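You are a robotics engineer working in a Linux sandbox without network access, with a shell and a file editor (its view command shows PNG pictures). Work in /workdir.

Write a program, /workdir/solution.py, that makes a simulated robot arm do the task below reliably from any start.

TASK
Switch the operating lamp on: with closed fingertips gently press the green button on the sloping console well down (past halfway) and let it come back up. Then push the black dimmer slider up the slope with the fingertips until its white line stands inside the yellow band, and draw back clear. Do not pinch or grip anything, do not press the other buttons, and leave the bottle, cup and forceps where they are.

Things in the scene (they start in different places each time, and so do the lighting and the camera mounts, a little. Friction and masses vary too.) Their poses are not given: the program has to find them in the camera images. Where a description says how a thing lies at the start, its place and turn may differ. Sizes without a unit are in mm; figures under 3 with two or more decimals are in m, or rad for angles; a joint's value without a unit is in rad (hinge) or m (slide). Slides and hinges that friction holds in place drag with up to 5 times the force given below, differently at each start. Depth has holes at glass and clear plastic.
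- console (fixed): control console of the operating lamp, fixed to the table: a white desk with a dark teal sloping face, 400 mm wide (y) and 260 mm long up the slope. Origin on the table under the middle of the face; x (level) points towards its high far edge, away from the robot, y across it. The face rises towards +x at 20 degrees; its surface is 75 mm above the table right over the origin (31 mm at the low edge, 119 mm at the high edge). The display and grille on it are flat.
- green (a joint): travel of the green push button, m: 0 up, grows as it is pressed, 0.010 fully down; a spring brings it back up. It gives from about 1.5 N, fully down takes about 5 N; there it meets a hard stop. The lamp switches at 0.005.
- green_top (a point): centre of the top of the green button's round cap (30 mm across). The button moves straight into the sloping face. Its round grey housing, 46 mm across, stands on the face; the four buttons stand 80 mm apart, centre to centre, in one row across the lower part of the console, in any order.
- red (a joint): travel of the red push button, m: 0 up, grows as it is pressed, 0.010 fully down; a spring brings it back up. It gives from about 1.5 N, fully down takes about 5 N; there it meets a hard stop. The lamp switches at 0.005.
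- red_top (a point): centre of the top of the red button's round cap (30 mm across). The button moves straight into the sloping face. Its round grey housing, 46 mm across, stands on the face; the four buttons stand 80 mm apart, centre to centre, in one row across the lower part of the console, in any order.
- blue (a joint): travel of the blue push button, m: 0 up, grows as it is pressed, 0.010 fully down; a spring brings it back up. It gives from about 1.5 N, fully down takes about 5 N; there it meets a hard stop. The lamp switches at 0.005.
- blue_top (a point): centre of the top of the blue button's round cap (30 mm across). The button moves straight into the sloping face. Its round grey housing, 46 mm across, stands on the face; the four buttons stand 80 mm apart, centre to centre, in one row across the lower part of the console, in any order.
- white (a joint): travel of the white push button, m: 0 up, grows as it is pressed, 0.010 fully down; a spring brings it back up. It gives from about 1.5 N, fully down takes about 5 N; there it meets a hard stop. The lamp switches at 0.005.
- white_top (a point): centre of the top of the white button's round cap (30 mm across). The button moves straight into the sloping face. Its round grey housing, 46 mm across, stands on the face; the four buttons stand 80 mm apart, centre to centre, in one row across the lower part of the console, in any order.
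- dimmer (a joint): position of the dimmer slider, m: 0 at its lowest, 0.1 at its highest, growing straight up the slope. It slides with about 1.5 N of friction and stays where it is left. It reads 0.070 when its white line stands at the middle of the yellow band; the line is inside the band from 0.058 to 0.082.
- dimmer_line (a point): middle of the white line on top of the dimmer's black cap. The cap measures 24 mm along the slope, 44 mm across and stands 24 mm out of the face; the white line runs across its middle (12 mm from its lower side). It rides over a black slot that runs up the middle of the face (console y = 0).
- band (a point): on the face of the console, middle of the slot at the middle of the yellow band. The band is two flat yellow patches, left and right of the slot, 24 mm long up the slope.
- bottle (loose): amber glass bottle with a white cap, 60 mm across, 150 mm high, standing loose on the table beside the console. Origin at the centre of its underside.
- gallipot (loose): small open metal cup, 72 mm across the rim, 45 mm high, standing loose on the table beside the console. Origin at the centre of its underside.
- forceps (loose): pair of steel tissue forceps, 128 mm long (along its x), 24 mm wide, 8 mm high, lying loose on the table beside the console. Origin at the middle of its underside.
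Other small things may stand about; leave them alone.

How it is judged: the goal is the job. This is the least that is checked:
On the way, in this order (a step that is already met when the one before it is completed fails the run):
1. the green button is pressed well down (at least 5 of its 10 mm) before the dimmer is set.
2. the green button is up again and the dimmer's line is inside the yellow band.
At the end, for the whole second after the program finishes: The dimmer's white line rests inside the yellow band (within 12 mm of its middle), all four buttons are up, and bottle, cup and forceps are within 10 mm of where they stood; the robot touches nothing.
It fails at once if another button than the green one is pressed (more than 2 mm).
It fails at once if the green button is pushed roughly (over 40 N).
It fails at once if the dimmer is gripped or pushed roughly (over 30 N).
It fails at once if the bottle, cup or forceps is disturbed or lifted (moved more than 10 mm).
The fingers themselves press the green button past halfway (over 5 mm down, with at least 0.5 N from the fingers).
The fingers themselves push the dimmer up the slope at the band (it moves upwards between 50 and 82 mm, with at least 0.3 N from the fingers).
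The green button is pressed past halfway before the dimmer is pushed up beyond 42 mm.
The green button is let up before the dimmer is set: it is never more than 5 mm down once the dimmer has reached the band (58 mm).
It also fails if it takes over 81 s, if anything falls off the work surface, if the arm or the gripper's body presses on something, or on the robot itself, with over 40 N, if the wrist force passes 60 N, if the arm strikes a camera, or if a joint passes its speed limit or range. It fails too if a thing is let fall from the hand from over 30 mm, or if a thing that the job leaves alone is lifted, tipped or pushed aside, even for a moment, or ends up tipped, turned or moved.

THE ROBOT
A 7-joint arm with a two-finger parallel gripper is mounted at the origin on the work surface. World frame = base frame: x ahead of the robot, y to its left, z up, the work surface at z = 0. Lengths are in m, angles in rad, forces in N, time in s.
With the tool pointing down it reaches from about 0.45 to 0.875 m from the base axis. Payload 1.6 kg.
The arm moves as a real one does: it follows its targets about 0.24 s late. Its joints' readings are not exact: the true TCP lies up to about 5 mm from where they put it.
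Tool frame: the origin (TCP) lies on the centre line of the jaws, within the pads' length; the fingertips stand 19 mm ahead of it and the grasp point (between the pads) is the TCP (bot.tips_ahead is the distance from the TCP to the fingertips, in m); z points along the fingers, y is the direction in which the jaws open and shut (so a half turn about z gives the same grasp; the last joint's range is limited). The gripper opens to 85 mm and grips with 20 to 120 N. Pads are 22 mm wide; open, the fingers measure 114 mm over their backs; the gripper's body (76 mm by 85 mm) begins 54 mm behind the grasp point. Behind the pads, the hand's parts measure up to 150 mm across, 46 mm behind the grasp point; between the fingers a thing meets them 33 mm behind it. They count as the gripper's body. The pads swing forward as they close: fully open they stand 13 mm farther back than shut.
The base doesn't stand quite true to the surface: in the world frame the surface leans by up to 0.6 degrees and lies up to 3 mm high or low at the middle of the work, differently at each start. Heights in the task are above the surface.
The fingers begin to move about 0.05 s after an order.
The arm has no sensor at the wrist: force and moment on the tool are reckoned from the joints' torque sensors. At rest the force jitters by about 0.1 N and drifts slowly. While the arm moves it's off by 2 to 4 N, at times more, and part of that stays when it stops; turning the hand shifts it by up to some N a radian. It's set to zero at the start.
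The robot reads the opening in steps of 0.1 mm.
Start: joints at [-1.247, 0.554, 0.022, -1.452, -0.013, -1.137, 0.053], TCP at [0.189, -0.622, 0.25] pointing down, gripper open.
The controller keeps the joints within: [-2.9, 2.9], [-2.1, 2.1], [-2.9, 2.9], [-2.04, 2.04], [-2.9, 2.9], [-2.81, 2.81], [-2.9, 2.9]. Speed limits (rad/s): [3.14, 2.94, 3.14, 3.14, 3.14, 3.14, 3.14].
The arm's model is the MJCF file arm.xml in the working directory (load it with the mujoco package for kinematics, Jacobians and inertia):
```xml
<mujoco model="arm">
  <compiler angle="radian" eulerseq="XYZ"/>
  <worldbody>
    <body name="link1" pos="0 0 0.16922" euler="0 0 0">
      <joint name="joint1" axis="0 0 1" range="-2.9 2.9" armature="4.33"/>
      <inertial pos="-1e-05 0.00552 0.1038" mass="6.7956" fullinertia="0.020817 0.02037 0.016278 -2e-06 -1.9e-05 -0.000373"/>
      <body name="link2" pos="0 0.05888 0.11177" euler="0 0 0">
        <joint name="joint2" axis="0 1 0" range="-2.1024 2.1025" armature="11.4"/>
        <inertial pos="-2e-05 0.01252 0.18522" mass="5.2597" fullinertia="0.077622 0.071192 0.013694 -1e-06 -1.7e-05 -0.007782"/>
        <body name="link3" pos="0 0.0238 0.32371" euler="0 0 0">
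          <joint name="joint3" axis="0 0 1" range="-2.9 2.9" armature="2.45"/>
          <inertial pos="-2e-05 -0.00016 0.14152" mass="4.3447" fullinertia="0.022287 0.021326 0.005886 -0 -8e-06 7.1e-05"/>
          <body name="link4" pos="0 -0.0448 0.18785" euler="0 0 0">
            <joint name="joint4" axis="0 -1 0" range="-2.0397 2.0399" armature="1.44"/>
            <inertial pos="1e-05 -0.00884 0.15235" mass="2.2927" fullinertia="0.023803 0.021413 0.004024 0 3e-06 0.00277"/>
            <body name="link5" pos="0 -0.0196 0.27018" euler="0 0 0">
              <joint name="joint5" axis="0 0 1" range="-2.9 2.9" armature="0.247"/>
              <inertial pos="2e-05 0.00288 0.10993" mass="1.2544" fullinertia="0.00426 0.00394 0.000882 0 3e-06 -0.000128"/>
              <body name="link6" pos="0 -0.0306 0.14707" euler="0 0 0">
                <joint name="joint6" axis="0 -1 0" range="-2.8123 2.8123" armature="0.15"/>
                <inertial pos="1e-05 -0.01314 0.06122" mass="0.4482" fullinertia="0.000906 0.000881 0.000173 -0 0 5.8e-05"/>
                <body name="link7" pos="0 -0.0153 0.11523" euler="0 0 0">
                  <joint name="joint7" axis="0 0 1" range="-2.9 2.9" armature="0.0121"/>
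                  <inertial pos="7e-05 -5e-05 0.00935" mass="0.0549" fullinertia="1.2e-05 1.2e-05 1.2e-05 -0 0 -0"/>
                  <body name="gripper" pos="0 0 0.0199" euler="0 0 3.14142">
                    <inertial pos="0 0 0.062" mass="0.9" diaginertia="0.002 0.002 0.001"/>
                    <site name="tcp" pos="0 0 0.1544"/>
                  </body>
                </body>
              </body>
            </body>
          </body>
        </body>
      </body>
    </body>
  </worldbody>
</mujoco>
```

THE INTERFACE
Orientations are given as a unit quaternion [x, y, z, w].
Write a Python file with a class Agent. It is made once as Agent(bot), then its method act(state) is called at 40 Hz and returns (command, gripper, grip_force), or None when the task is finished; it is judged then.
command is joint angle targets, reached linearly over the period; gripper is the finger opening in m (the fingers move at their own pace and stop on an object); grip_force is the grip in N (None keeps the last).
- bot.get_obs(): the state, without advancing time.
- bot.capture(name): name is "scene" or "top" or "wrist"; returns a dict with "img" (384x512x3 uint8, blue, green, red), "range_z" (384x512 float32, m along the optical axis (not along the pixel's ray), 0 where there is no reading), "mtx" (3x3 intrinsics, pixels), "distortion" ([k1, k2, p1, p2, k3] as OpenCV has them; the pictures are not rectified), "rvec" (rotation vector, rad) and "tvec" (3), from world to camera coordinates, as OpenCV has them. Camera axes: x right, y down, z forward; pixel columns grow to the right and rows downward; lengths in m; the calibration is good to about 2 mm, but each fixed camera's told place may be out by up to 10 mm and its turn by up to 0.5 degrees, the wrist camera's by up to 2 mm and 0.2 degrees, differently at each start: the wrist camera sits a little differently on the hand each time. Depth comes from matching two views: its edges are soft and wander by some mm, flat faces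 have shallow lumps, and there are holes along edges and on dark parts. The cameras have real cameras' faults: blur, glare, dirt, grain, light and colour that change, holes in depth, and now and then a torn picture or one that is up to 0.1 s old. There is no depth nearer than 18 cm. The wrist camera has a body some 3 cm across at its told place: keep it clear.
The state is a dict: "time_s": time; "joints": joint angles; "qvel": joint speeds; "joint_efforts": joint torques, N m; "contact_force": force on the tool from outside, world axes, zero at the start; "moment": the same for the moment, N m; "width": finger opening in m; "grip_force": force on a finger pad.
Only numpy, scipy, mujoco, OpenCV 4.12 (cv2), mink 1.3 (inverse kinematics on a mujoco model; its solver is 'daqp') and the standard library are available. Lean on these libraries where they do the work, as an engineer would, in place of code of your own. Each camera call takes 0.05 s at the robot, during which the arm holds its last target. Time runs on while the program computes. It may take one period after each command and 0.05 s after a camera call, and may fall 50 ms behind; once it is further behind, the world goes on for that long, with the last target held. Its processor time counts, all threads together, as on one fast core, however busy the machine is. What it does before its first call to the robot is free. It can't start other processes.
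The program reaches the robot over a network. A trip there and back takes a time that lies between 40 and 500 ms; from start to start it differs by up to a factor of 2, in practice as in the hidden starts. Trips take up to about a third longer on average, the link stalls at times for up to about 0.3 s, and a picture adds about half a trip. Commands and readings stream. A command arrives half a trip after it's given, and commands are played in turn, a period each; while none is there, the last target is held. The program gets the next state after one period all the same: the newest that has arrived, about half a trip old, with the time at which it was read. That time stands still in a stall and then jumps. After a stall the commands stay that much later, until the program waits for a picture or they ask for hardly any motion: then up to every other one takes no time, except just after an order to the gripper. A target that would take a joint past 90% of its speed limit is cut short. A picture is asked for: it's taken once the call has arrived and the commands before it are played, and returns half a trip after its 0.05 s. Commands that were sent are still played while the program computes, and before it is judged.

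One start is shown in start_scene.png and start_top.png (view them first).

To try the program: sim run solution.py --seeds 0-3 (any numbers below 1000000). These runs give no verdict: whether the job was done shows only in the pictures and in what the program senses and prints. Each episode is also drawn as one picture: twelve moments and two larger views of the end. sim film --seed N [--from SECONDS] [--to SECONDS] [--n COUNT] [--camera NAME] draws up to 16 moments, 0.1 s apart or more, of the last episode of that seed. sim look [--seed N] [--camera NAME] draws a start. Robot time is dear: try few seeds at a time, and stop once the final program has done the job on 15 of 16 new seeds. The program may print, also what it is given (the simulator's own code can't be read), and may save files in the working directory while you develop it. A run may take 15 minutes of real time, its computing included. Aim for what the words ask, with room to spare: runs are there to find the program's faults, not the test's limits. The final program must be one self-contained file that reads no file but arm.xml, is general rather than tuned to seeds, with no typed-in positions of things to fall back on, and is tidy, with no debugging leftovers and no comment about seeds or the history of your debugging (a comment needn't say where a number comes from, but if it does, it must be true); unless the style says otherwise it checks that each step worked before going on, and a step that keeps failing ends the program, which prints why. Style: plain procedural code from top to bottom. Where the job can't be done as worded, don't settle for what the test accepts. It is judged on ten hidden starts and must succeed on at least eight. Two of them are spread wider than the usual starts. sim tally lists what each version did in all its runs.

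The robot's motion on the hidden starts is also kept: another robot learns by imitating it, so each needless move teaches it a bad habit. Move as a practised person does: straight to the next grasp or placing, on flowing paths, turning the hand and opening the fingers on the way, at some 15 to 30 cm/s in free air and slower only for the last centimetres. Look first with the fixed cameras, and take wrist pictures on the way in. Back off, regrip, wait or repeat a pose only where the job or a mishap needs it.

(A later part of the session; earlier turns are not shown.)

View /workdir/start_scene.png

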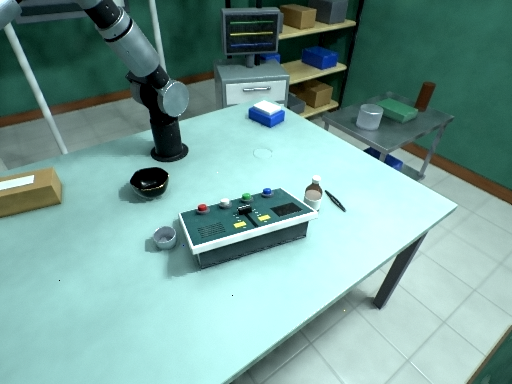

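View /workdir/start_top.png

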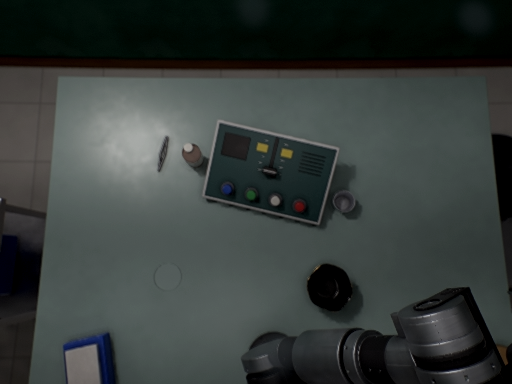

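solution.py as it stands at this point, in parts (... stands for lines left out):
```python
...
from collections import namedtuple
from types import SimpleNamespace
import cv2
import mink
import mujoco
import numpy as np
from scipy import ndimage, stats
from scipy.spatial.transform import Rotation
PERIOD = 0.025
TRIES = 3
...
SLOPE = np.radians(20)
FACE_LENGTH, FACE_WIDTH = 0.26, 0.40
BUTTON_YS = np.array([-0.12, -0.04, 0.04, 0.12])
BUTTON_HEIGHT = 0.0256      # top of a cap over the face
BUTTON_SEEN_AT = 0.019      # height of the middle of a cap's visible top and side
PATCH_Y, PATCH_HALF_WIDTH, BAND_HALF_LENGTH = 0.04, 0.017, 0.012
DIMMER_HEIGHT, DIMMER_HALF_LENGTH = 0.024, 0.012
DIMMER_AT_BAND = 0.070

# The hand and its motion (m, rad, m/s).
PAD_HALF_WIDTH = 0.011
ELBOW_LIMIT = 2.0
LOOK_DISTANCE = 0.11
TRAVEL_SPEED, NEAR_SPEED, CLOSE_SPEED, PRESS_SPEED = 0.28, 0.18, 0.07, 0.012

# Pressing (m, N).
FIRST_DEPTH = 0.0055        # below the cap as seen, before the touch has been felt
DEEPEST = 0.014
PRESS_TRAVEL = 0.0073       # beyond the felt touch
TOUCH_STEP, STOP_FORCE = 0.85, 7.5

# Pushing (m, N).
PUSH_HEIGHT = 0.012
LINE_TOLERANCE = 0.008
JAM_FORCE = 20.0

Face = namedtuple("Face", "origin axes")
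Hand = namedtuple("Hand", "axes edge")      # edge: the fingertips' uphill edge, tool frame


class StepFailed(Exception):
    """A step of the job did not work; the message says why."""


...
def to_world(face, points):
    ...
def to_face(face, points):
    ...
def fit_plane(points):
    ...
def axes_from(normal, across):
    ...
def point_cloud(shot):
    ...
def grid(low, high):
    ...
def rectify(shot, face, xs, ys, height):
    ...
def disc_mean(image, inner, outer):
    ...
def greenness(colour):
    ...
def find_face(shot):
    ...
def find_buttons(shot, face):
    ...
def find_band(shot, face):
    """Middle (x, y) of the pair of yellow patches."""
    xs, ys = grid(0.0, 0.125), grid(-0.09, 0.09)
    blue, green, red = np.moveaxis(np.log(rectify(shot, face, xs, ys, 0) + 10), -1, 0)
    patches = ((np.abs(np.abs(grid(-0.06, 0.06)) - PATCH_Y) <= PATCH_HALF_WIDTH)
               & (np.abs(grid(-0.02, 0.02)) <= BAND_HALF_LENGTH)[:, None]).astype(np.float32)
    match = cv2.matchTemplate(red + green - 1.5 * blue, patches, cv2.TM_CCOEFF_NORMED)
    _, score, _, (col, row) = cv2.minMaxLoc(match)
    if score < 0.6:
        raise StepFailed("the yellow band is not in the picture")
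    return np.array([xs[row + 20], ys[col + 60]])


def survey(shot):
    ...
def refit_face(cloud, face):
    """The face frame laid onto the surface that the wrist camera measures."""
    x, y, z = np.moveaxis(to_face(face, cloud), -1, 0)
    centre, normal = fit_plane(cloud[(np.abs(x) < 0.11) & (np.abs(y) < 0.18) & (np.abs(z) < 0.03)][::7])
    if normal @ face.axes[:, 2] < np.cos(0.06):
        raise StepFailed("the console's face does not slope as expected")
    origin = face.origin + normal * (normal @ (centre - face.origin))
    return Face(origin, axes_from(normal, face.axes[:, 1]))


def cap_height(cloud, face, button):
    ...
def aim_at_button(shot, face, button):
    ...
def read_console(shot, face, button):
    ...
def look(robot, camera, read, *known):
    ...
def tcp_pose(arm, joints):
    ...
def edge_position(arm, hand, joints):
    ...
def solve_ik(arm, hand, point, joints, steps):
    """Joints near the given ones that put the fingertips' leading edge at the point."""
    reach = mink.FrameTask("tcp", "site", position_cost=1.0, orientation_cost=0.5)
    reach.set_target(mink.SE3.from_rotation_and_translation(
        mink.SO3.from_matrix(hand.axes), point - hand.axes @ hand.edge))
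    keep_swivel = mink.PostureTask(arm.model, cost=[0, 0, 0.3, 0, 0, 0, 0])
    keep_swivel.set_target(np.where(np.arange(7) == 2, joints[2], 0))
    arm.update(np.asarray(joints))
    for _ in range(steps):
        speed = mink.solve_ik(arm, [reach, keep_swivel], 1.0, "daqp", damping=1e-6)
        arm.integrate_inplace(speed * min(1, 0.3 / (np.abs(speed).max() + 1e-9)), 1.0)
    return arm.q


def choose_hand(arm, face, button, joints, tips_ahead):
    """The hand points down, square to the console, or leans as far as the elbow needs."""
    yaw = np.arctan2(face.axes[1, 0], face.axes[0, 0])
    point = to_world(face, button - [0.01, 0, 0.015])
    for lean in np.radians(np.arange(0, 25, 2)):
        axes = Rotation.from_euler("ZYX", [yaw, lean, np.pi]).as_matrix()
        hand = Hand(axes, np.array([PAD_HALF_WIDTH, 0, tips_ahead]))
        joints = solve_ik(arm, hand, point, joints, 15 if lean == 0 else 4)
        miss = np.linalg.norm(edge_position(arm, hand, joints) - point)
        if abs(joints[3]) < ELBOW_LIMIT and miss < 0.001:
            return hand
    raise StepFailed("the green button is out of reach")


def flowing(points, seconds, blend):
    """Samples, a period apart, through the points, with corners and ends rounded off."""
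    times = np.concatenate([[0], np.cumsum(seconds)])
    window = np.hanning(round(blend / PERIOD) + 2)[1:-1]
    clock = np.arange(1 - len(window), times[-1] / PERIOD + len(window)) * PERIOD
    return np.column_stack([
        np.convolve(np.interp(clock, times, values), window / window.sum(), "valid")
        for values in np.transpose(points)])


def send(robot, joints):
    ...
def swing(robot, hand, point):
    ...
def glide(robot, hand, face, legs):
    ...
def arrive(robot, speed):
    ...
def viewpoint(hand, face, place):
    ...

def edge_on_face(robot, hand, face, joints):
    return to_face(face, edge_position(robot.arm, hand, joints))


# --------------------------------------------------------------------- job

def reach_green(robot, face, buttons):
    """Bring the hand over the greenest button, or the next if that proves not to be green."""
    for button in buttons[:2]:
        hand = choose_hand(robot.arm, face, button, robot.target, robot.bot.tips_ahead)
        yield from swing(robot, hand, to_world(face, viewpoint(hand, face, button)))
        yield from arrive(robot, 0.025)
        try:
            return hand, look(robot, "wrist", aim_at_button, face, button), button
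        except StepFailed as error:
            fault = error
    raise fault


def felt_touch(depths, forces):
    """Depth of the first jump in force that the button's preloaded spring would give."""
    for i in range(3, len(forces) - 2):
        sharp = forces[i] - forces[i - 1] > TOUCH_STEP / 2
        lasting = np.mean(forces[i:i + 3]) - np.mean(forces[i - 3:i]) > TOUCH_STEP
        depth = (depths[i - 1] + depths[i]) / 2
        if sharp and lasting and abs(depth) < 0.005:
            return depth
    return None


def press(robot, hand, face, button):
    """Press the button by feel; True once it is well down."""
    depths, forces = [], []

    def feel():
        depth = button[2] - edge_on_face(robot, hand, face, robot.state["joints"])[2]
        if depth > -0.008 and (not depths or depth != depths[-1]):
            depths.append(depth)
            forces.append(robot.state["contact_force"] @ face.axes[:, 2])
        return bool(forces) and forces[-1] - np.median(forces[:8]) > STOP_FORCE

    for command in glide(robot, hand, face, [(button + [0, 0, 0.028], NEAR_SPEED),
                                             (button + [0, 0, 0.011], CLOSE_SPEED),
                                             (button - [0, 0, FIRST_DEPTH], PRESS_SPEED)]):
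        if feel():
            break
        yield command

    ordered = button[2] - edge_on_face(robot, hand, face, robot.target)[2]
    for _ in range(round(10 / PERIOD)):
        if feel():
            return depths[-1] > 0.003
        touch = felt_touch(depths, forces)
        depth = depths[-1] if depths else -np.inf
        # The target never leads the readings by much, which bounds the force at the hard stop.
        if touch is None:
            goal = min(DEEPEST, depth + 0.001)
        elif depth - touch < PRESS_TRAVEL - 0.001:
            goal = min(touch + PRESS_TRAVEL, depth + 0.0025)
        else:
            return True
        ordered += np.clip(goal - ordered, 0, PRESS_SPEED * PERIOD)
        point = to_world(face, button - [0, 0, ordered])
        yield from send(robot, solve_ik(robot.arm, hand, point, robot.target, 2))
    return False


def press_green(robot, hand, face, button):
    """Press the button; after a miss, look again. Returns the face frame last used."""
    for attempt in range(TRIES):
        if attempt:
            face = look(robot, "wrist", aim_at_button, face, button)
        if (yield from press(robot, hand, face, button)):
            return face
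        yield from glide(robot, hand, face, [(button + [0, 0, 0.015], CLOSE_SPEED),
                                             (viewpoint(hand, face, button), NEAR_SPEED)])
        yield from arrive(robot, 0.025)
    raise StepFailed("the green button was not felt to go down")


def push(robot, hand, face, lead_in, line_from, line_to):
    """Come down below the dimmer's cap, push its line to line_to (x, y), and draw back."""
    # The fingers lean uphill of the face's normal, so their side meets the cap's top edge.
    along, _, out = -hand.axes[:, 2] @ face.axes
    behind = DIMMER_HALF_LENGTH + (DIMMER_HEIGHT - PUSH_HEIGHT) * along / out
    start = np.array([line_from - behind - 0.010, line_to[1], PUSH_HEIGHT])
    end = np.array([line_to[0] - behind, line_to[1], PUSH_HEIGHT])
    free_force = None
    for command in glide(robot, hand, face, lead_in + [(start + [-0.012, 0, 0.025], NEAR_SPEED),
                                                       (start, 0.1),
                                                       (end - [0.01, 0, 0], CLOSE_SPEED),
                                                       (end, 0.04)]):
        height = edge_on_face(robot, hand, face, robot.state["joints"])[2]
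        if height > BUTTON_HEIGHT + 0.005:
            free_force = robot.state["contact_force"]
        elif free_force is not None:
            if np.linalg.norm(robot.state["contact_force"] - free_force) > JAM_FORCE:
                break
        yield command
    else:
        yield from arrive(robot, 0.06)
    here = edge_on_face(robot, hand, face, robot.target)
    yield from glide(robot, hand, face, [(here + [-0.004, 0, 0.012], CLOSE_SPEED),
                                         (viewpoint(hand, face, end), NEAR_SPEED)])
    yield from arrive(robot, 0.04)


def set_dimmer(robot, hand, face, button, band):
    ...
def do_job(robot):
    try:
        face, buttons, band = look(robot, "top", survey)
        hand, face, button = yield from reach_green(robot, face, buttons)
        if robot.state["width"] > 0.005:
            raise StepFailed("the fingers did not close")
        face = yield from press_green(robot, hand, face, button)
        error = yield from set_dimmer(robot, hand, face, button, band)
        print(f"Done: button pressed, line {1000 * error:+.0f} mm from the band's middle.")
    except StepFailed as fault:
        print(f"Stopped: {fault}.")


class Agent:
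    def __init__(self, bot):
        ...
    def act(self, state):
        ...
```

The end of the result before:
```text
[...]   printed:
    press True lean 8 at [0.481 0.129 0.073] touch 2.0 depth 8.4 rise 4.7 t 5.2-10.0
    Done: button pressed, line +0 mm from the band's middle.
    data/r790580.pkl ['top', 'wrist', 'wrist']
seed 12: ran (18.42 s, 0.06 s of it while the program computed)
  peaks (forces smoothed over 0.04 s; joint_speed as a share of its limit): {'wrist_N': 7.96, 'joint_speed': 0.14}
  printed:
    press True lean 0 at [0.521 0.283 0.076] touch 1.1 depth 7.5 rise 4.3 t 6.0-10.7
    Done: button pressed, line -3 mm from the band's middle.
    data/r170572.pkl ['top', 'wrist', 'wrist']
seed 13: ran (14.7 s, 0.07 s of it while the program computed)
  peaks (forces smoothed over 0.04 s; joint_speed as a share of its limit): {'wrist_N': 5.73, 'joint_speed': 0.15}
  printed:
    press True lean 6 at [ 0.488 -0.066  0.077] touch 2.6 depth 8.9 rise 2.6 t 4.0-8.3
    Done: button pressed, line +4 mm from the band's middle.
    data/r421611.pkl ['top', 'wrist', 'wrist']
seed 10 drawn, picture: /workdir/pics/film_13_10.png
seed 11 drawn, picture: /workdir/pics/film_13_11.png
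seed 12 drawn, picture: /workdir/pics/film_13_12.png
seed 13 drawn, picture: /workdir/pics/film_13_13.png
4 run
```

```bash
cd /workdir; python3 an3.py data/r704226.pkl data/r790580.pkl data/r170572.pkl data/r421611.pkl
```

View /tmp/p.png

View /workdir/pics/film_13_12.png

```text
Traceback (most recent call last):
  File "/workdir/an3.py", line 11, in <module>
    arm=load_arm();fs=sys.argv[1:];ims=[];rows=[]
        ^^^^^^^^
NameError: name 'load_arm' is not defined
```

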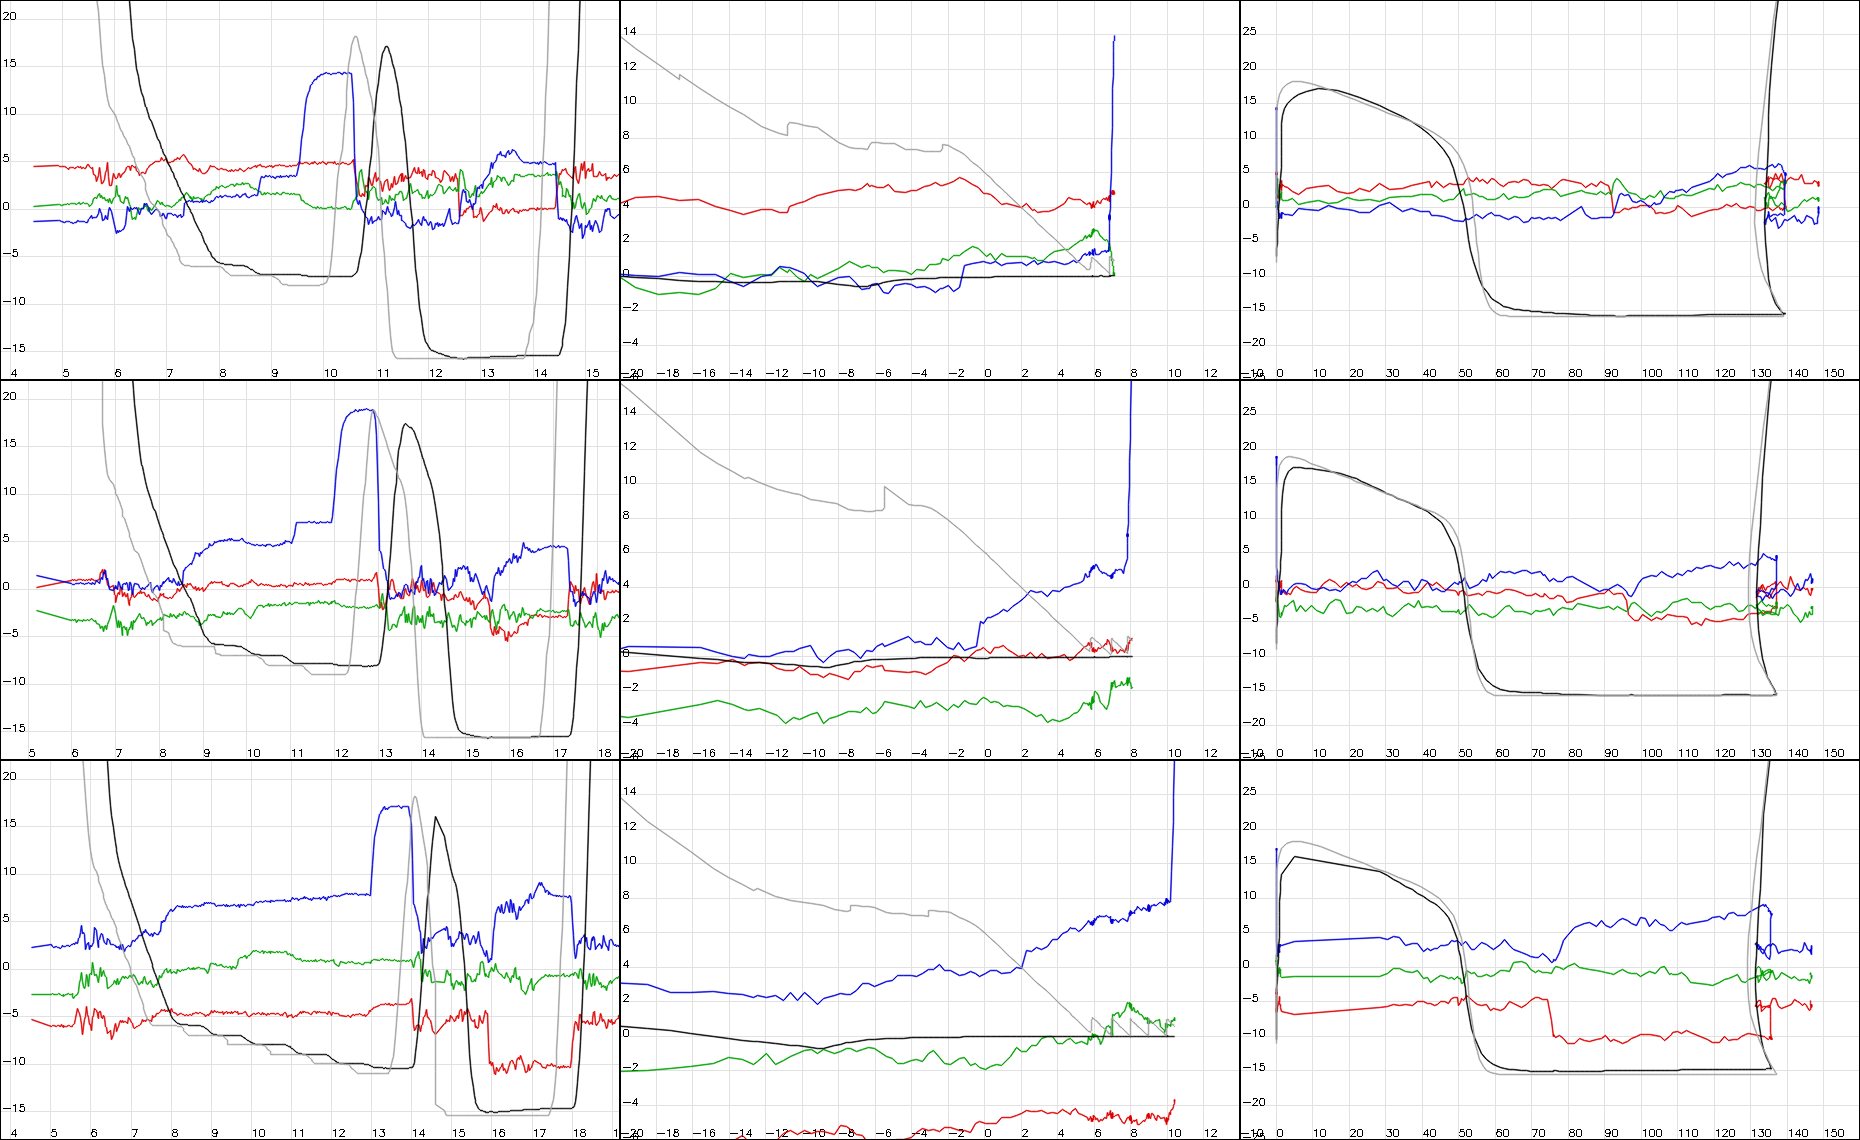

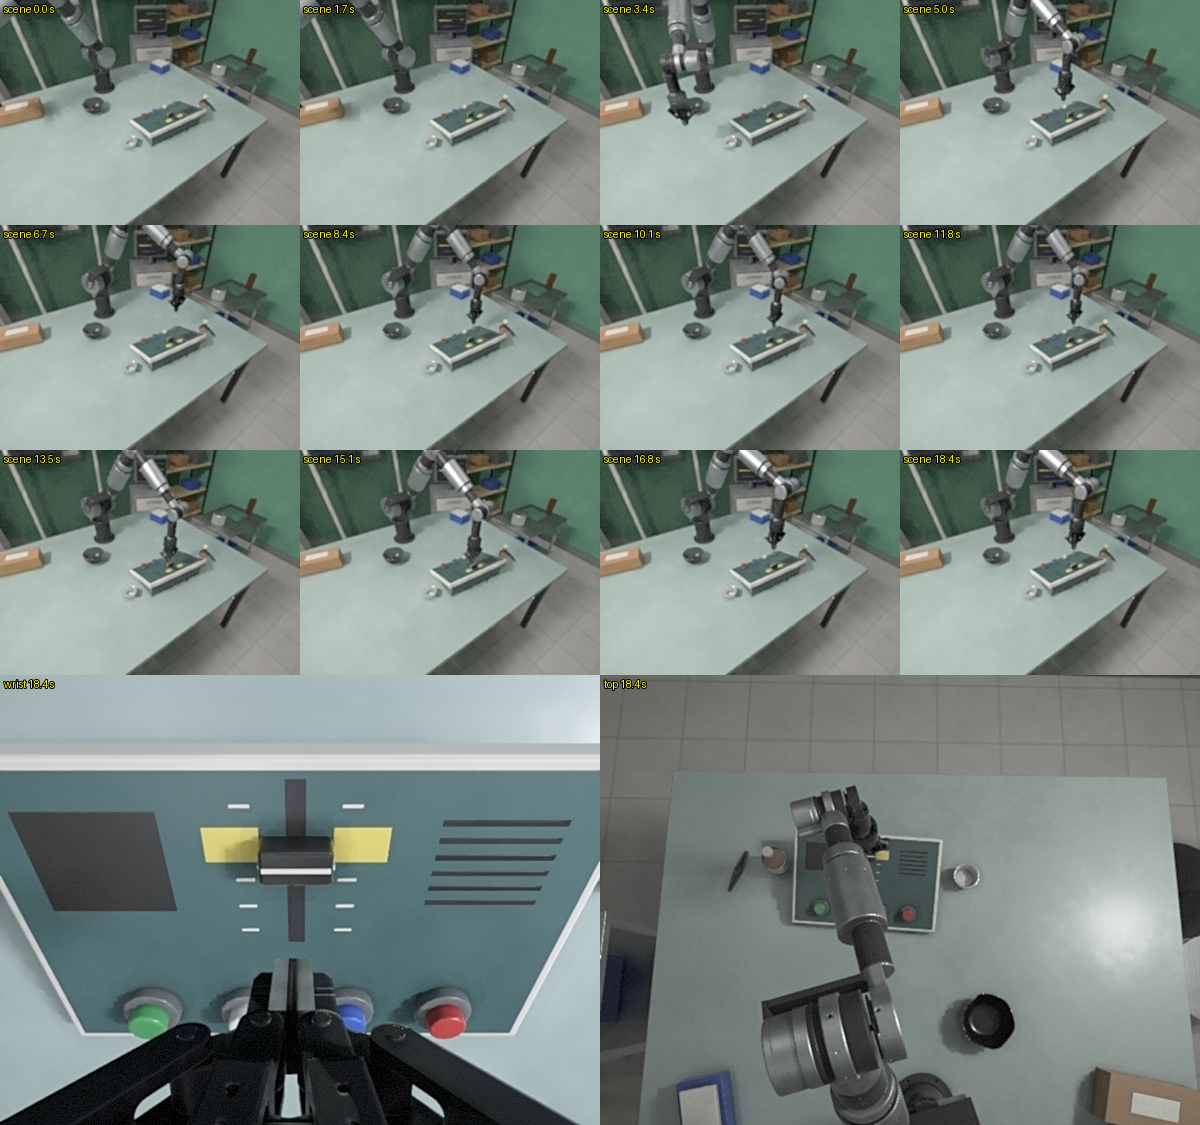

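```bash
cd /workdir; sed -i 's/arm=load_arm()/arm=mink.Configuration(mujoco.MjModel.from_xml_path("arm.xml"))/' an3.py; python3 an3.py data/r704226.pkl data/r790580.pkl data/r170572.pkl data/r421611.pkl
```

View /tmp/p.png

```text
{'swung': np.float64(4.0917), 'settled': np.float64(4.0917), 'deep': np.float64(8.3583)}
{'swung': np.float64(5.1667), 'settled': np.float64(5.1667), 'deep': np.float64(10.0)}
{'swung': np.float64(5.95), 'settled': np.float64(5.95), 'deep': np.float64(10.675)}
{'swung': np.float64(3.975), 'settled': np.float64(3.975), 'deep': np.float64(8.2917)}
```

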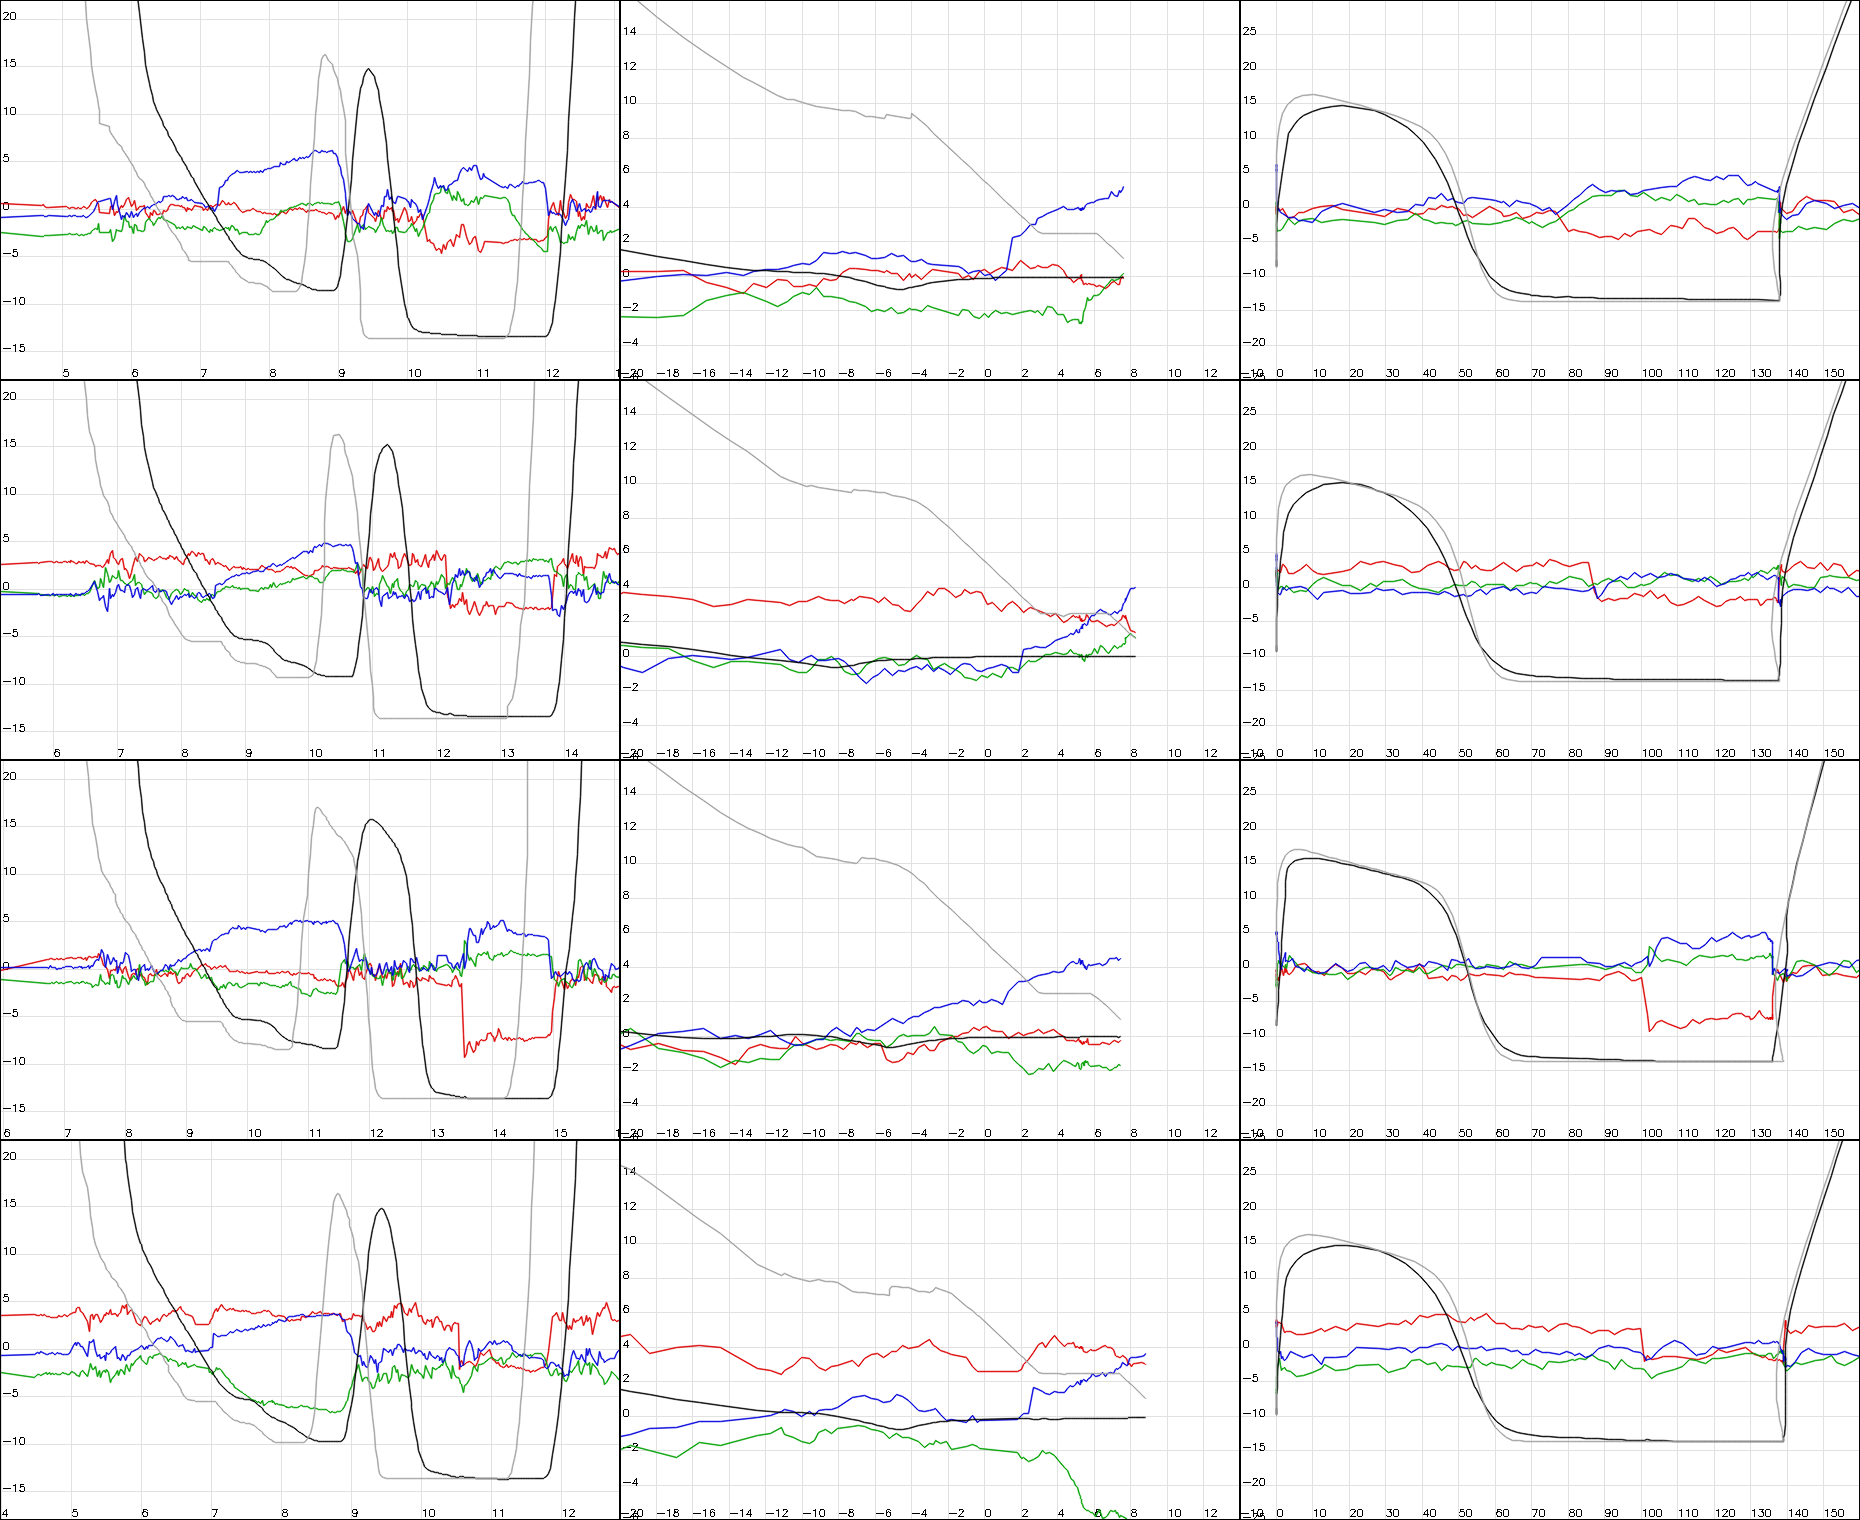

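```bash
cd /workdir; cat > t4.py <<'E'
from solution import *
import pickle,glob
np.set_printoptions(precision=2,suppress=True,linewidth=200)
arm=mink.Configuration(mujoco.MjModel.from_xml_path("arm.xml"))
for f in sorted(glob.glob('data/[pr]*.pkl')):
    D=pickle.load(open(f,'rb'));face=Face(*D['face']);hand=Hand(*D['hand']);b=D['b'];mk=dict(D['marks'])
    L=D['log'][mk['settled']:mk.get('six',mk['deep'])]
    d=-np.array([to_face(face,edge_position(arm,hand,s['joints']))-b for s,_ in L])[:,2]
    F=np.array([s['contact_force']@face.axes[:,2] for s,_ in L]);k=(d>-.008)&(np.diff(d,prepend=0)!=0);d=d[k];F=F[k]
    o=f[5:13]
    for n in (1,2,3):
        I=np.arange(3,len(F)-2);s=np.array([F[i:i+n].mean()-F[i-n:i].mean() for i in I]);dd=(d[I]+d[I-1])/2
        j=s.argmax();rest=s[abs(I-I[j])>n]
        o+='  | n%d at %.1f %.2f next %.2f'%(n,dd[j]*1e3,s[j],rest.max())
    print(o, felt_touch(list(d),list(F)))
E
python3 t4.py
```

```text
p2409_51  | n1 at 2.2 1.06 next 0.43  | n2 at 2.2 1.01 next 0.52  | n3 at 2.2 1.16 next 0.65 0.002167578343055138
p2410_89  | n1 at -1.3 1.27 next 0.49  | n2 at -1.3 1.45 next 0.50  | n3 at -1.3 1.41 next 0.32 -0.0012511343207059662
p2411_55  | n1 at -0.3 1.41 next 0.58  | n2 at -0.3 1.43 next 0.53  | n3 at -0.3 1.59 next 0.69 -0.00034161903759563975
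r170572.  | n1 at 1.1 0.80 next 0.28  | n2 at 1.1 0.84 next 0.45  | n3 at 1.4 0.92 next 0.47 0.0011385643719971118
r421611.  | n1 at 2.6 1.54 next 0.40  | n2 at 2.6 1.47 next 0.33  | n3 at 2.6 1.45 next 0.37 0.002557034108948461
r704226.  | n1 at 1.4 1.91 next 0.45  | n2 at 1.4 2.08 next 0.47  | n3 at 1.4 2.36 next 0.59 0.0013563468804937279
r790580.  | n1 at 2.0 1.29 next 0.64  | n2 at 2.0 1.35 next 0.62  | n3 at 2.0 1.25 next 0.66 0.001984236722425859
```

```bash
cd /workdir; python3 - <<'E'
s=open('solution.py').read()
def rep(a,b):
    global s
    assert s.count(a)==1,a
    s=s.replace(a,b)
a=s.index('def felt_touch');b=s.index('def press(')
s=s[:a]+'''def felt_touch(depths, forces):
    """Depth of the jump in force that the button's preloaded spring gives; None if unclear."""
    best, touch = TOUCH_STEP, None
    for i in range(2, len(forces) - 1):
        jump = (forces[i] + forces[i + 1] - forces[i - 1] - forces[i - 2]) / 2
        depth = (depths[i - 1] + depths[i]) / 2
        if jump > best and TOUCH_FROM < depth < TOUCH_TO:
            best, touch = jump, depth
    return touch


'''+s[b:]
a=s.index('def press(');b=s.index('def press_green')
s=s[:a]+'''def press(robot, hand, face, button):
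    """Press the button by feel; True once it is well down."""
    depths, forces = [], []

    def feel():
        """The fingertips' depth, and the rise in force since just above the cap."""
        depth = button[2] - edge_on_face(robot, hand, face, robot.state["joints"])[2]
        if depth > -0.008 and (not depths or depth != depths[-1]):
            depths.append(depth)
            forces.append(robot.state["contact_force"] @ face.axes[:, 2])
        return depth, (forces[-1] - np.median(forces[:12]) if forces else 0.0)

    for command in glide(robot, hand, face, [(button + [0, 0, 0.028], NEAR_SPEED),
                                             (button + [0, 0, 0.010], CLOSE_SPEED),
                                             (button - [0, 0, FIRST_DEPTH], PRESS_SPEED)]):
        feel()
        yield command

    ordered = FIRST_DEPTH
    for _ in range(round(10 / PERIOD)):
        depth, rise = feel()
        if rise > STOP_FORCE:
            return depth > 0.003
        touch = felt_touch(depths, forces)
        # The target never leads the readings by much, which bounds the force at the hard stop.
        if touch is not None and depth < max(TOUCH_TO, touch + PRESS_TRAVEL - 0.001):
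            goal = min(touch + PRESS_TRAVEL, depth + 0.002)
        elif touch is not None and rise > SPRING_FORCE:
            return True
        else:
            goal = min(DEEPEST, depth + 0.001)
        ordered += np.clip(goal - ordered, 0, PRESS_SPEED * PERIOD)
        point = to_world(face, button - [0, 0, ordered])
        yield from send(robot, solve_ik(robot.arm, hand, point, robot.target, 2))
    return False


'''+s[b:]
a=s.index('# Pressing');b=s.index('# Pushing')
s=s[:a]+'''# Pressing (m, N); depths count from the cap's top as the wrist camera sees it.
TOUCH_FROM, TOUCH_TO = -0.003, 0.005
FIRST_DEPTH, DEEPEST = 0.006, 0.014
PRESS_TRAVEL = 0.0073       # beyond the felt touch
TOUCH_STEP, SPRING_FORCE, STOP_FORCE = 0.65, 1.5, 7.5

'''+s[b:]
a=s.index('def choose_hand');b=s.index('def flowing')
s=s[:a]+'''def choose_hand(robot, face, places):
    """The hand points down, square to the console, or leans as far as the elbow needs."""
    yaw = np.arctan2(face.axes[1, 0], face.axes[0, 0])
    edge = np.array([PAD_HALF_WIDTH, 0, robot.bot.tips_ahead])
    joints = robot.target
    for lean in np.radians(np.arange(0, 27, 2)):
        hand = Hand(Rotation.from_euler("ZYX", [yaw, lean, np.pi]).as_matrix(), edge)
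        for point in to_world(face, places):
            joints = solve_ik(robot.arm, hand, point, joints, 15 if lean == 0 else 5)
            miss = np.linalg.norm(edge_position(robot.arm, hand, joints) - point)
            if abs(joints[3]) > ELBOW_LIMIT or miss > 0.001:
                break
        else:
            return hand
    raise StepFailed("the console is out of reach")


'''+s[b:]
rep("def reach_green(robot, face, buttons):","def reach_green(robot, face, buttons, band):")
rep('''    for button in buttons[:2]:
        hand = choose_hand(robot.arm, face, button, robot.target, robot.bot.tips_ahead)
''','''    below_dimmer = [band[0] - DIMMER_AT_BAND - 0.04, band[1], 0]
    for button in buttons[:2]:
        hand = choose_hand(robot, face, [button - [0.01, 0, 0.015], below_dimmer])
''')
rep("reach_green(robot, face, buttons)\n","reach_green(robot, face, buttons, band)\n")
rep('''    free_force = None
''','''    free_force = None       # a push that meets a jam is broken off
''')
rep('''    centre, normal = fit_plane(cloud[(np.abs(x) < 0.11) & (np.abs(y) < 0.18) & (np.abs(z) < 0.03)][::7])
''','''    on_face = (np.abs(x) < 0.11) & (np.abs(y) < 0.18) & (np.abs(z) < 0.03)
    centre, normal = fit_plane(cloud[on_face][::7])
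''')
open('solution.py','w').write(s)
E
cat > t5.py <<'E'
from solution import *
import solution,pickle,glob
np.set_printoptions(precision=3,suppress=True,linewidth=200)
arm=mink.Configuration(mujoco.MjModel.from_xml_path("arm.xml"))
q0=np.array([-1.247, 0.554, 0.022, -1.452, -0.013, -1.137, 0.053])
# kinematic dry run over wide console poses
worst=0
for x in (.48,.55,.72):
 for y in (-.2,0,.25):
  for yaw in (-40,0,35):
   for by in (-.12,.12):
    face=Face(np.array([x,y,.075]),Rotation.from_euler('ZY',[yaw,-20],degrees=True).as_matrix())
    r=SimpleNamespace(arm=arm,target=q0,bot=SimpleNamespace(tips_ahead=.019),state=dict(joints=q0,qvel=np.zeros(7),contact_force=np.zeros(3)))
    b=np.array([-.08,by,BUTTON_HEIGHT])
    try: h=choose_hand(r,face,[b-[.01,0,.015],[-.035,0,0]])
    except StepFailed as e: print(x,y,yaw,by,e,np.hypot(*to_world(face,b)[:2]));continue
    Q=[]
    for g in (lambda:swing(r,h,to_world(face,viewpoint(h,face,b))),lambda:glide(r,h,face,[(b+[0,0,.028],.18),(b-[0,0,.008],.05)]),lambda:push(r,h,face,[(b+[0,0,.018],.1)],.005,[.075,0])):
        for c in g(): Q.append(c[0]);r.state['joints']=c[0]
    Q=np.array(Q);v=abs(np.diff(Q,axis=0)).max()/PERIOD
    e=np.linalg.norm(edge_on_face(r,h,face,Q[-1])[1])
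    if v>1.1 or abs(Q[:,3]).max()>2.0 or e>.001 or abs(Q[:,2]).max()>.1: print('!',x,y,yaw,by,v,abs(Q).max(0),e)
# perception on degraded top pictures
rng=np.random.default_rng(0);S=[pickle.load(open(f,'rb'))['top'] for f in glob.glob('data/g*')]+[pickle.load(open(f,'rb'))['shots'][0][1] for f in glob.glob('data/r*')]
bad=n=0
for s in S:
    f,b,band=survey(s)
    for k in range(8):
        im=cv2.GaussianBlur(s['img'].astype(float),(0,0),rng.uniform(.3,1.1))*rng.uniform(.55,1.4)*rng.uniform(.85,1.15,3)+rng.normal(0,6,s['img'].shape)
        t=dict(s,img=im.clip(0,255).astype(np.uint8));n+=1
        try:
            f2,b2,band2=survey(t);e=np.linalg.norm(to_world(f2,b2[0])-to_world(f,b[0]));e2=np.linalg.norm(band2-b2[0,:2]-band+b[0,:2])
            if e>.004 or e2>.003:print(e,e2);bad+=1
        except StepFailed as e:print(e);bad+=1
print(bad,n)
E
python3 t5.py
```

```text
! 0.48 -0.2 -40 -0.12 0.47167187889287643 [1.247 0.676 0.022 2.04  0.097 1.376 0.275] 1.7908486479539592e-13
! 0.48 -0.2 0 0.12 0.4986589588422152 [1.247 0.695 0.022 2.04  0.108 1.4   0.246] 8.164025011581088e-13
0.48 -0.2 35 0.12 the console is out of reach 0.3737689630418081
0.48 0 -40 -0.12 the console is out of reach 0.34069359824468665
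! 0.48 0 -40 0.12 0.44626792243809277 [1.247 0.606 0.022 2.002 0.218 1.197 0.827] 1.1027198850152896e-14
! 0.48 0 0 -0.12 0.5001720534132215 [1.247 0.643 0.022 2.035 0.09  1.377 0.135] 2.7577965199387536e-13
! 0.48 0 0 0.12 0.4861123655603805 [1.247 0.625 0.022 2.039 0.097 1.333 0.25 ] 1.679946221362721e-13
! 0.48 0 35 -0.12 0.516124218427434 [1.247 0.621 0.022 2.004 0.269 1.273 0.595] 6.598996004707478e-13
0.48 0 35 0.12 the console is out of reach 0.34607249175927474
0.48 0.25 -40 -0.12 the console is out of reach 0.3994801684852519
! 0.48 0.25 0 -0.12 0.484951578662427 [1.247 0.698 0.022 2.032 0.145 1.386 0.412] 4.197198144595404e-13
! 0.55 -0.2 35 0.12 0.5542764728962624 [1.247 0.773 0.022 2.019 0.369 1.456 0.604] 9.129448452031946e-15
! 0.55 0 -40 -0.12 0.4584117475073679 [1.247 0.708 0.022 2.035 0.222 1.402 0.562] 7.13486882059504e-13
! 0.55 0 35 0.12 0.5219227957320571 [1.247 0.734 0.022 2.029 0.21  1.444 0.377] 3.0613123565916468e-15
! 0.55 0.25 -40 -0.12 0.49694782914318836 [1.247 0.707 0.022 2.001 0.31  1.284 0.979] 5.909699706467486e-13
the yellow band is not in the picture
0.0006985420441919048 0.006314391233960984
0.00048765622618869055 0.00528428706193942
the yellow band is not in the picture
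the yellow band is not in the picture
0.0033922741773686075 0.0035112947596861645
6 80
```

```bash
cd /workdir; python3 - <<'E'
s=open('solution.py').read()
def rep(a,b):
    global s
    assert s.count(a)==1,a
    s=s.replace(a,b)
rep("red + green - 1.5 * blue","red + green - 0.8 * blue")
rep('''Hand = namedtuple("Hand", "axes edge")      # edge: the fingertips' uphill edge, tool frame''','''# edge: the fingertips' uphill edge in the tool frame; swivel: the angle of joint 3.
Hand = namedtuple("Hand", "axes edge swivel")''')
rep("np.where(np.arange(7) == 2, joints[2], 0)","np.array([0, 0, hand.swivel, 0, 0, 0, 0])")
rep('''    """The hand points down, square to the console, or leans as far as the elbow needs."""
''','''    """The hand points down, square to the console.

    For places too near for the elbow it leans towards the base, and then the elbow swings out.
    """
''')
rep('''    for lean in np.radians(np.arange(0, 27, 2)):
        hand = Hand(Rotation.from_euler("ZYX", [yaw, lean, np.pi]).as_matrix(), edge)
''','''    for need in np.arange(0, 0.6, 0.035):
        lean = min(need, MOST_LEAN)
        axes = Rotation.from_euler("ZYX", [yaw, lean, np.pi]).as_matrix()
        hand = Hand(axes, edge, SWIVEL_PER_LEAN * (need - lean))
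''')
rep("ELBOW_LIMIT = 2.0\n","ELBOW_LIMIT, MOST_LEAN, SWIVEL_PER_LEAN = 2.01, 0.28, 4.0\n")
rep("below_dimmer = [band[0] - DIMMER_AT_BAND - 0.04, band[1], 0]","below_dimmer = [band[0] - DIMMER_AT_BAND - 0.05, band[1], 0.04]")
rep("button - [0.01, 0, 0.015]","button + [-0.005, 0, 0.03]")
open('solution.py','w').write(s)
E
sed -i 's/b-\[.01,0,.015\],\[-.035,0,0\]/b+[-.005,0,.03],[-.045,0,.04]/; s/>2.0 or/>2.015 or/' t5.py
python3 t5.py; echo; sed 's/^import solution/import solution;solution.SWIVEL_PER_LEAN=-4;import solution/' t5.py | python3 - | head -24
```

```text
0.48 -0.2 -40 -0.12 the console is out of reach 0.41383850253744797
0.48 -0.2 0 0.12 the console is out of reach 0.4040675110433504
0.48 -0.2 35 0.12 the console is out of reach 0.3737689630418081
0.48 0 -40 -0.12 the console is out of reach 0.34069359824468665
0.48 0 0 -0.12 the console is out of reach 0.41384846680973475
0.48 0 0 0.12 the console is out of reach 0.41384846680973475
0.48 0 35 -0.12 the console is out of reach 0.501914515119611
0.48 0 35 0.12 the console is out of reach 0.34607249175927474
0.48 0.25 -40 -0.12 the console is out of reach 0.3994801684852519
0.48 0.25 0 -0.12 the console is out of reach 0.41685795360142536
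0.55 -0.2 35 0.12 the console is out of reach 0.43879587987733454
0.55 0 -40 -0.12 the console is out of reach 0.4103315731686205
0.55 0 35 0.12 the console is out of reach 0.4154572854294999
the yellow band is not in the picture
0.0006985420441919048 0.004900178010558216
0.00048765622618869055 0.003170176304560907
0.002819820343980399 0.008561247845876358
0.0006985420441919403 0.007146164165409024
0.0021841268659088136 0.0030038988228123053
6 80

! 0.48 -0.2 -40 -0.12 0.584848274680918 [1.247 0.75  0.28  1.974 0.296 1.406 0.125] 2.5650492529031185e-13
! 0.48 -0.2 0 0.12 0.6442000929760372 [1.247 0.794 0.42  1.98  0.27  1.378 0.526] 1.2549961070362768e-12
! 0.48 -0.2 35 0.12 0.9383779057585784 [1.247 1.257 1.26  1.987 1.041 1.427 1.83 ] 2.226097678174909e-12
0.48 0 -40 -0.12 the console is out of reach 0.34069359824468665
! 0.48 0 0 -0.12 0.6069870732716343 [1.247 0.699 0.28  1.992 0.205 1.352 0.335] 6.18659156012056e-13
! 0.48 0 0 0.12 0.5592718047926581 [1.247 0.699 0.28  1.973 0.302 1.352 0.14 ] 6.186385515050107e-13
! 0.48 0 35 -0.12 0.5687866331725644 [1.247 0.657 0.14  1.967 0.152 1.272 0.677] 8.800441746813675e-13
0.48 0 35 0.12 the console is out of reach 0.34607249175927474
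! 0.48 0.25 -40 -0.12 0.6320197763849089 [1.247 0.861 0.7   2.    0.892 1.388 0.594] 4.463816485746622e-13
! 0.48 0.25 0 -0.12 0.5568810965447124 [1.247 0.771 0.28  1.966 0.347 1.422 0.257] 5.551115123125782e-15
! 0.55 -0.2 35 0.12 0.6956950331585832 [1.247 0.837 0.42  1.974 0.113 1.319 0.987] 1.711581205428862e-12
! 0.55 0 -40 -0.12 0.5511702782501615 [1.247 0.765 0.28  1.992 0.407 1.402 0.418] 2.9265399738576283e-13
! 0.55 0 35 0.12 0.6339610360324688 [1.247 0.823 0.42  1.974 0.193 1.375 0.697] 1.4884226383363478e-12
the yellow band is not in the picture
0.0006985420441919048 0.004900178010558216
0.00048765622618869055 0.003170176304560907
0.002819820343980399 0.008561247845876358
0.0006985420441919403 0.007146164165409024
0.0021841268659088136 0.0030038988228123053
6 80
```

```bash
cd /workdir; sed -i 's/SWIVEL_PER_LEAN = 2.01, 0.28, 4.0/SWIVEL_PER_LEAN = 2.01, 0.28, -4.0/' solution.py; cat > t6.py <<'E'
from solution import *
import pickle,glob
rng=np.random.default_rng(0);S=[pickle.load(open(f,'rb'))['top'] for f in glob.glob('data/g*')]+[pickle.load(open(f,'rb'))['shots'][0][1] for f in glob.glob('data/r*')]
patches = ((np.abs(np.abs(grid(-0.06, 0.06)) - PATCH_Y) <= .017)& (np.abs(grid(-0.02, 0.02)) <= 0.012)[:, None]).astype(np.float32)
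fe={'log.8':lambda i:np.log(i+10)@[-.8,1,1],'red':lambda i:i[...,2],'lin':lambda i:i@[-1,1,1],'lin.5':lambda i:i@[-.5,.5,1],'r-b':lambda i:i@[-1,0,1]}
R={k:[] for k in fe};ims=[]
for s in S:
    f,b,band=survey(s);print(band,b[0,0])
    for k in range(12):
        im=cv2.GaussianBlur(s['img'].astype(float),(0,0),rng.uniform(.3,1.1))*rng.uniform(.55,1.4)*rng.uniform(.85,1.15,3)+rng.normal(0,6,s['img'].shape)
        i=rectify(dict(s,img=im.clip(0,255).astype(np.uint8)),f,grid(0,.125),grid(-.09,.09),0)
        for n,g in fe.items():
            _,sc,_,(c,r)=cv2.minMaxLoc(cv2.matchTemplate(g(i).astype(np.float32),patches,cv2.TM_CCOEFF_NORMED));R[n].append((sc,np.hypot(r+20-band[0]*1e3,c-30-band[1]*1e3)))
for n,v in R.items(): v=np.array(v);print(n,v[:,0].min(),np.median(v[:,0]),np.sort(v[:,1])[-4:])
E
python3 t6.py
```

```text
[0.076 0.   ] -0.08000152051379308
[ 0.078 -0.001] -0.07950011453395087
[0.075 0.   ] -0.08100083303397893
[0.076 0.002] -0.07999426731251497
[0.073 0.   ] -0.08449356116888615
[0.078 0.001] -0.0780011928626126
[0.077 0.001] -0.08
[0.076 0.001] -0.08148761739729965
[0.077 0.   ] -0.08
[ 0.076 -0.001] -0.07948763681481091
log.8 0.6264086365699768 0.8756586611270905 [2.23606798 3.60555128 4.24264069 6.40312424]
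red 0.6919108033180237 0.9040590524673462 [1.         2.         2.         2.23606798]
lin 0.5967481136322021 0.9011059999465942 [2.23606798 3.60555128 4.24264069 7.21110255]
lin.5 0.6703299283981323 0.9030176103115082 [1.         2.23606798 3.16227766 3.60555128]
r-b 0.5845131874084473 0.8904638290405273 [2.23606798 4.24264069 5.         6.40312424]
```

```bash
cd /workdir; python3 - <<'E'
s=open('solution.py').read()
def rep(a,b):
    global s
    assert s.count(a)==1,a
    s=s.replace(a,b)
rep('''    blue, green, red = np.moveaxis(np.log(rectify(shot, face, xs, ys, 0) + 10), -1, 0)
''','''    red = rectify(shot, face, xs, ys, 0)[..., 2]
''')
rep("red + green - 0.8 * blue","red")
rep("score < 0.6","score < 0.55")
rep('"""Middle (x, y) of the pair of yellow patches."""','"""Middle (x, y) of the yellow patches, which are bright in red where the teal face is dark."""')
rep('''        if rise > STOP_FORCE:
            return depth > 0.003
''','''        if rise > STOP_FORCE:
            print(f"Met a stop {1000 * depth:.1f} mm below the cap's top, with {rise:.1f} N.")
            return depth > 0.003
''')
rep('''rise > SPRING_FORCE:
''','''rise > SPRING_FORCE:
            print(f"Pressed {1000 * (depth - touch):.1f} mm past the touch, with {rise:.1f} N.")
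''')
rep("Done: button pressed, line","Done: the dimmer's line is")
open('solution.py','w').write(s)
E
cat > t7.py <<'E'
from solution import *
import pickle,glob
for f in sorted(glob.glob('data/[pr]*.pkl')):
    S=[c for _,c,_ in pickle.load(open(f,'rb'))['shots']]
    face,bs,band=survey(S[0]);f2=aim_at_button(S[1],face,bs[0]);print(band,read_console(S[2],f2,bs[0]))
E
python3 t7.py; (cat solution.py log_tail.py; echo 'MOST_LEAN=0.14') > logged.py; sim run logged.py --seeds 6
```

```text
[0.073 0.   ] (np.float64(-0.003), np.float64(0.025546891895110484))
[0.076 0.   ] (np.float64(0.001), np.float64(0.025654086882720206))
[0.076 0.002] (np.float64(0.002), np.float64(0.02524850700380496))
[ 0.076 -0.001] (np.float64(-0.004), None)
[0.077 0.001] (np.float64(0.004), np.float64(0.02575926584665302))
[0.077 0.   ] (np.float64(0.003), None)
[0.076 0.001] (np.float64(0.0), None)
seed 6: ran (15.29 s, 0.05 s of it while the program computed)
  peaks (forces smoothed over 0.04 s; joint_speed as a share of its limit): {'wrist_N': 6.3, 'joint_speed': 0.2}
  printed:
    Pressed 6.4 mm past the touch, with 4.8 N.
    press True lean 8 at [0.449 0.015 0.078] touch 2.0 depth 8.3 rise 4.7 t 4.4-8.7
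    Done: the dimmer's line is +0 mm from the band's middle.
    data/r237977.pkl ['top', 'wrist', 'wrist']
seed 6 drawn, picture: /workdir/pics/film_14_6.png
1 run
```

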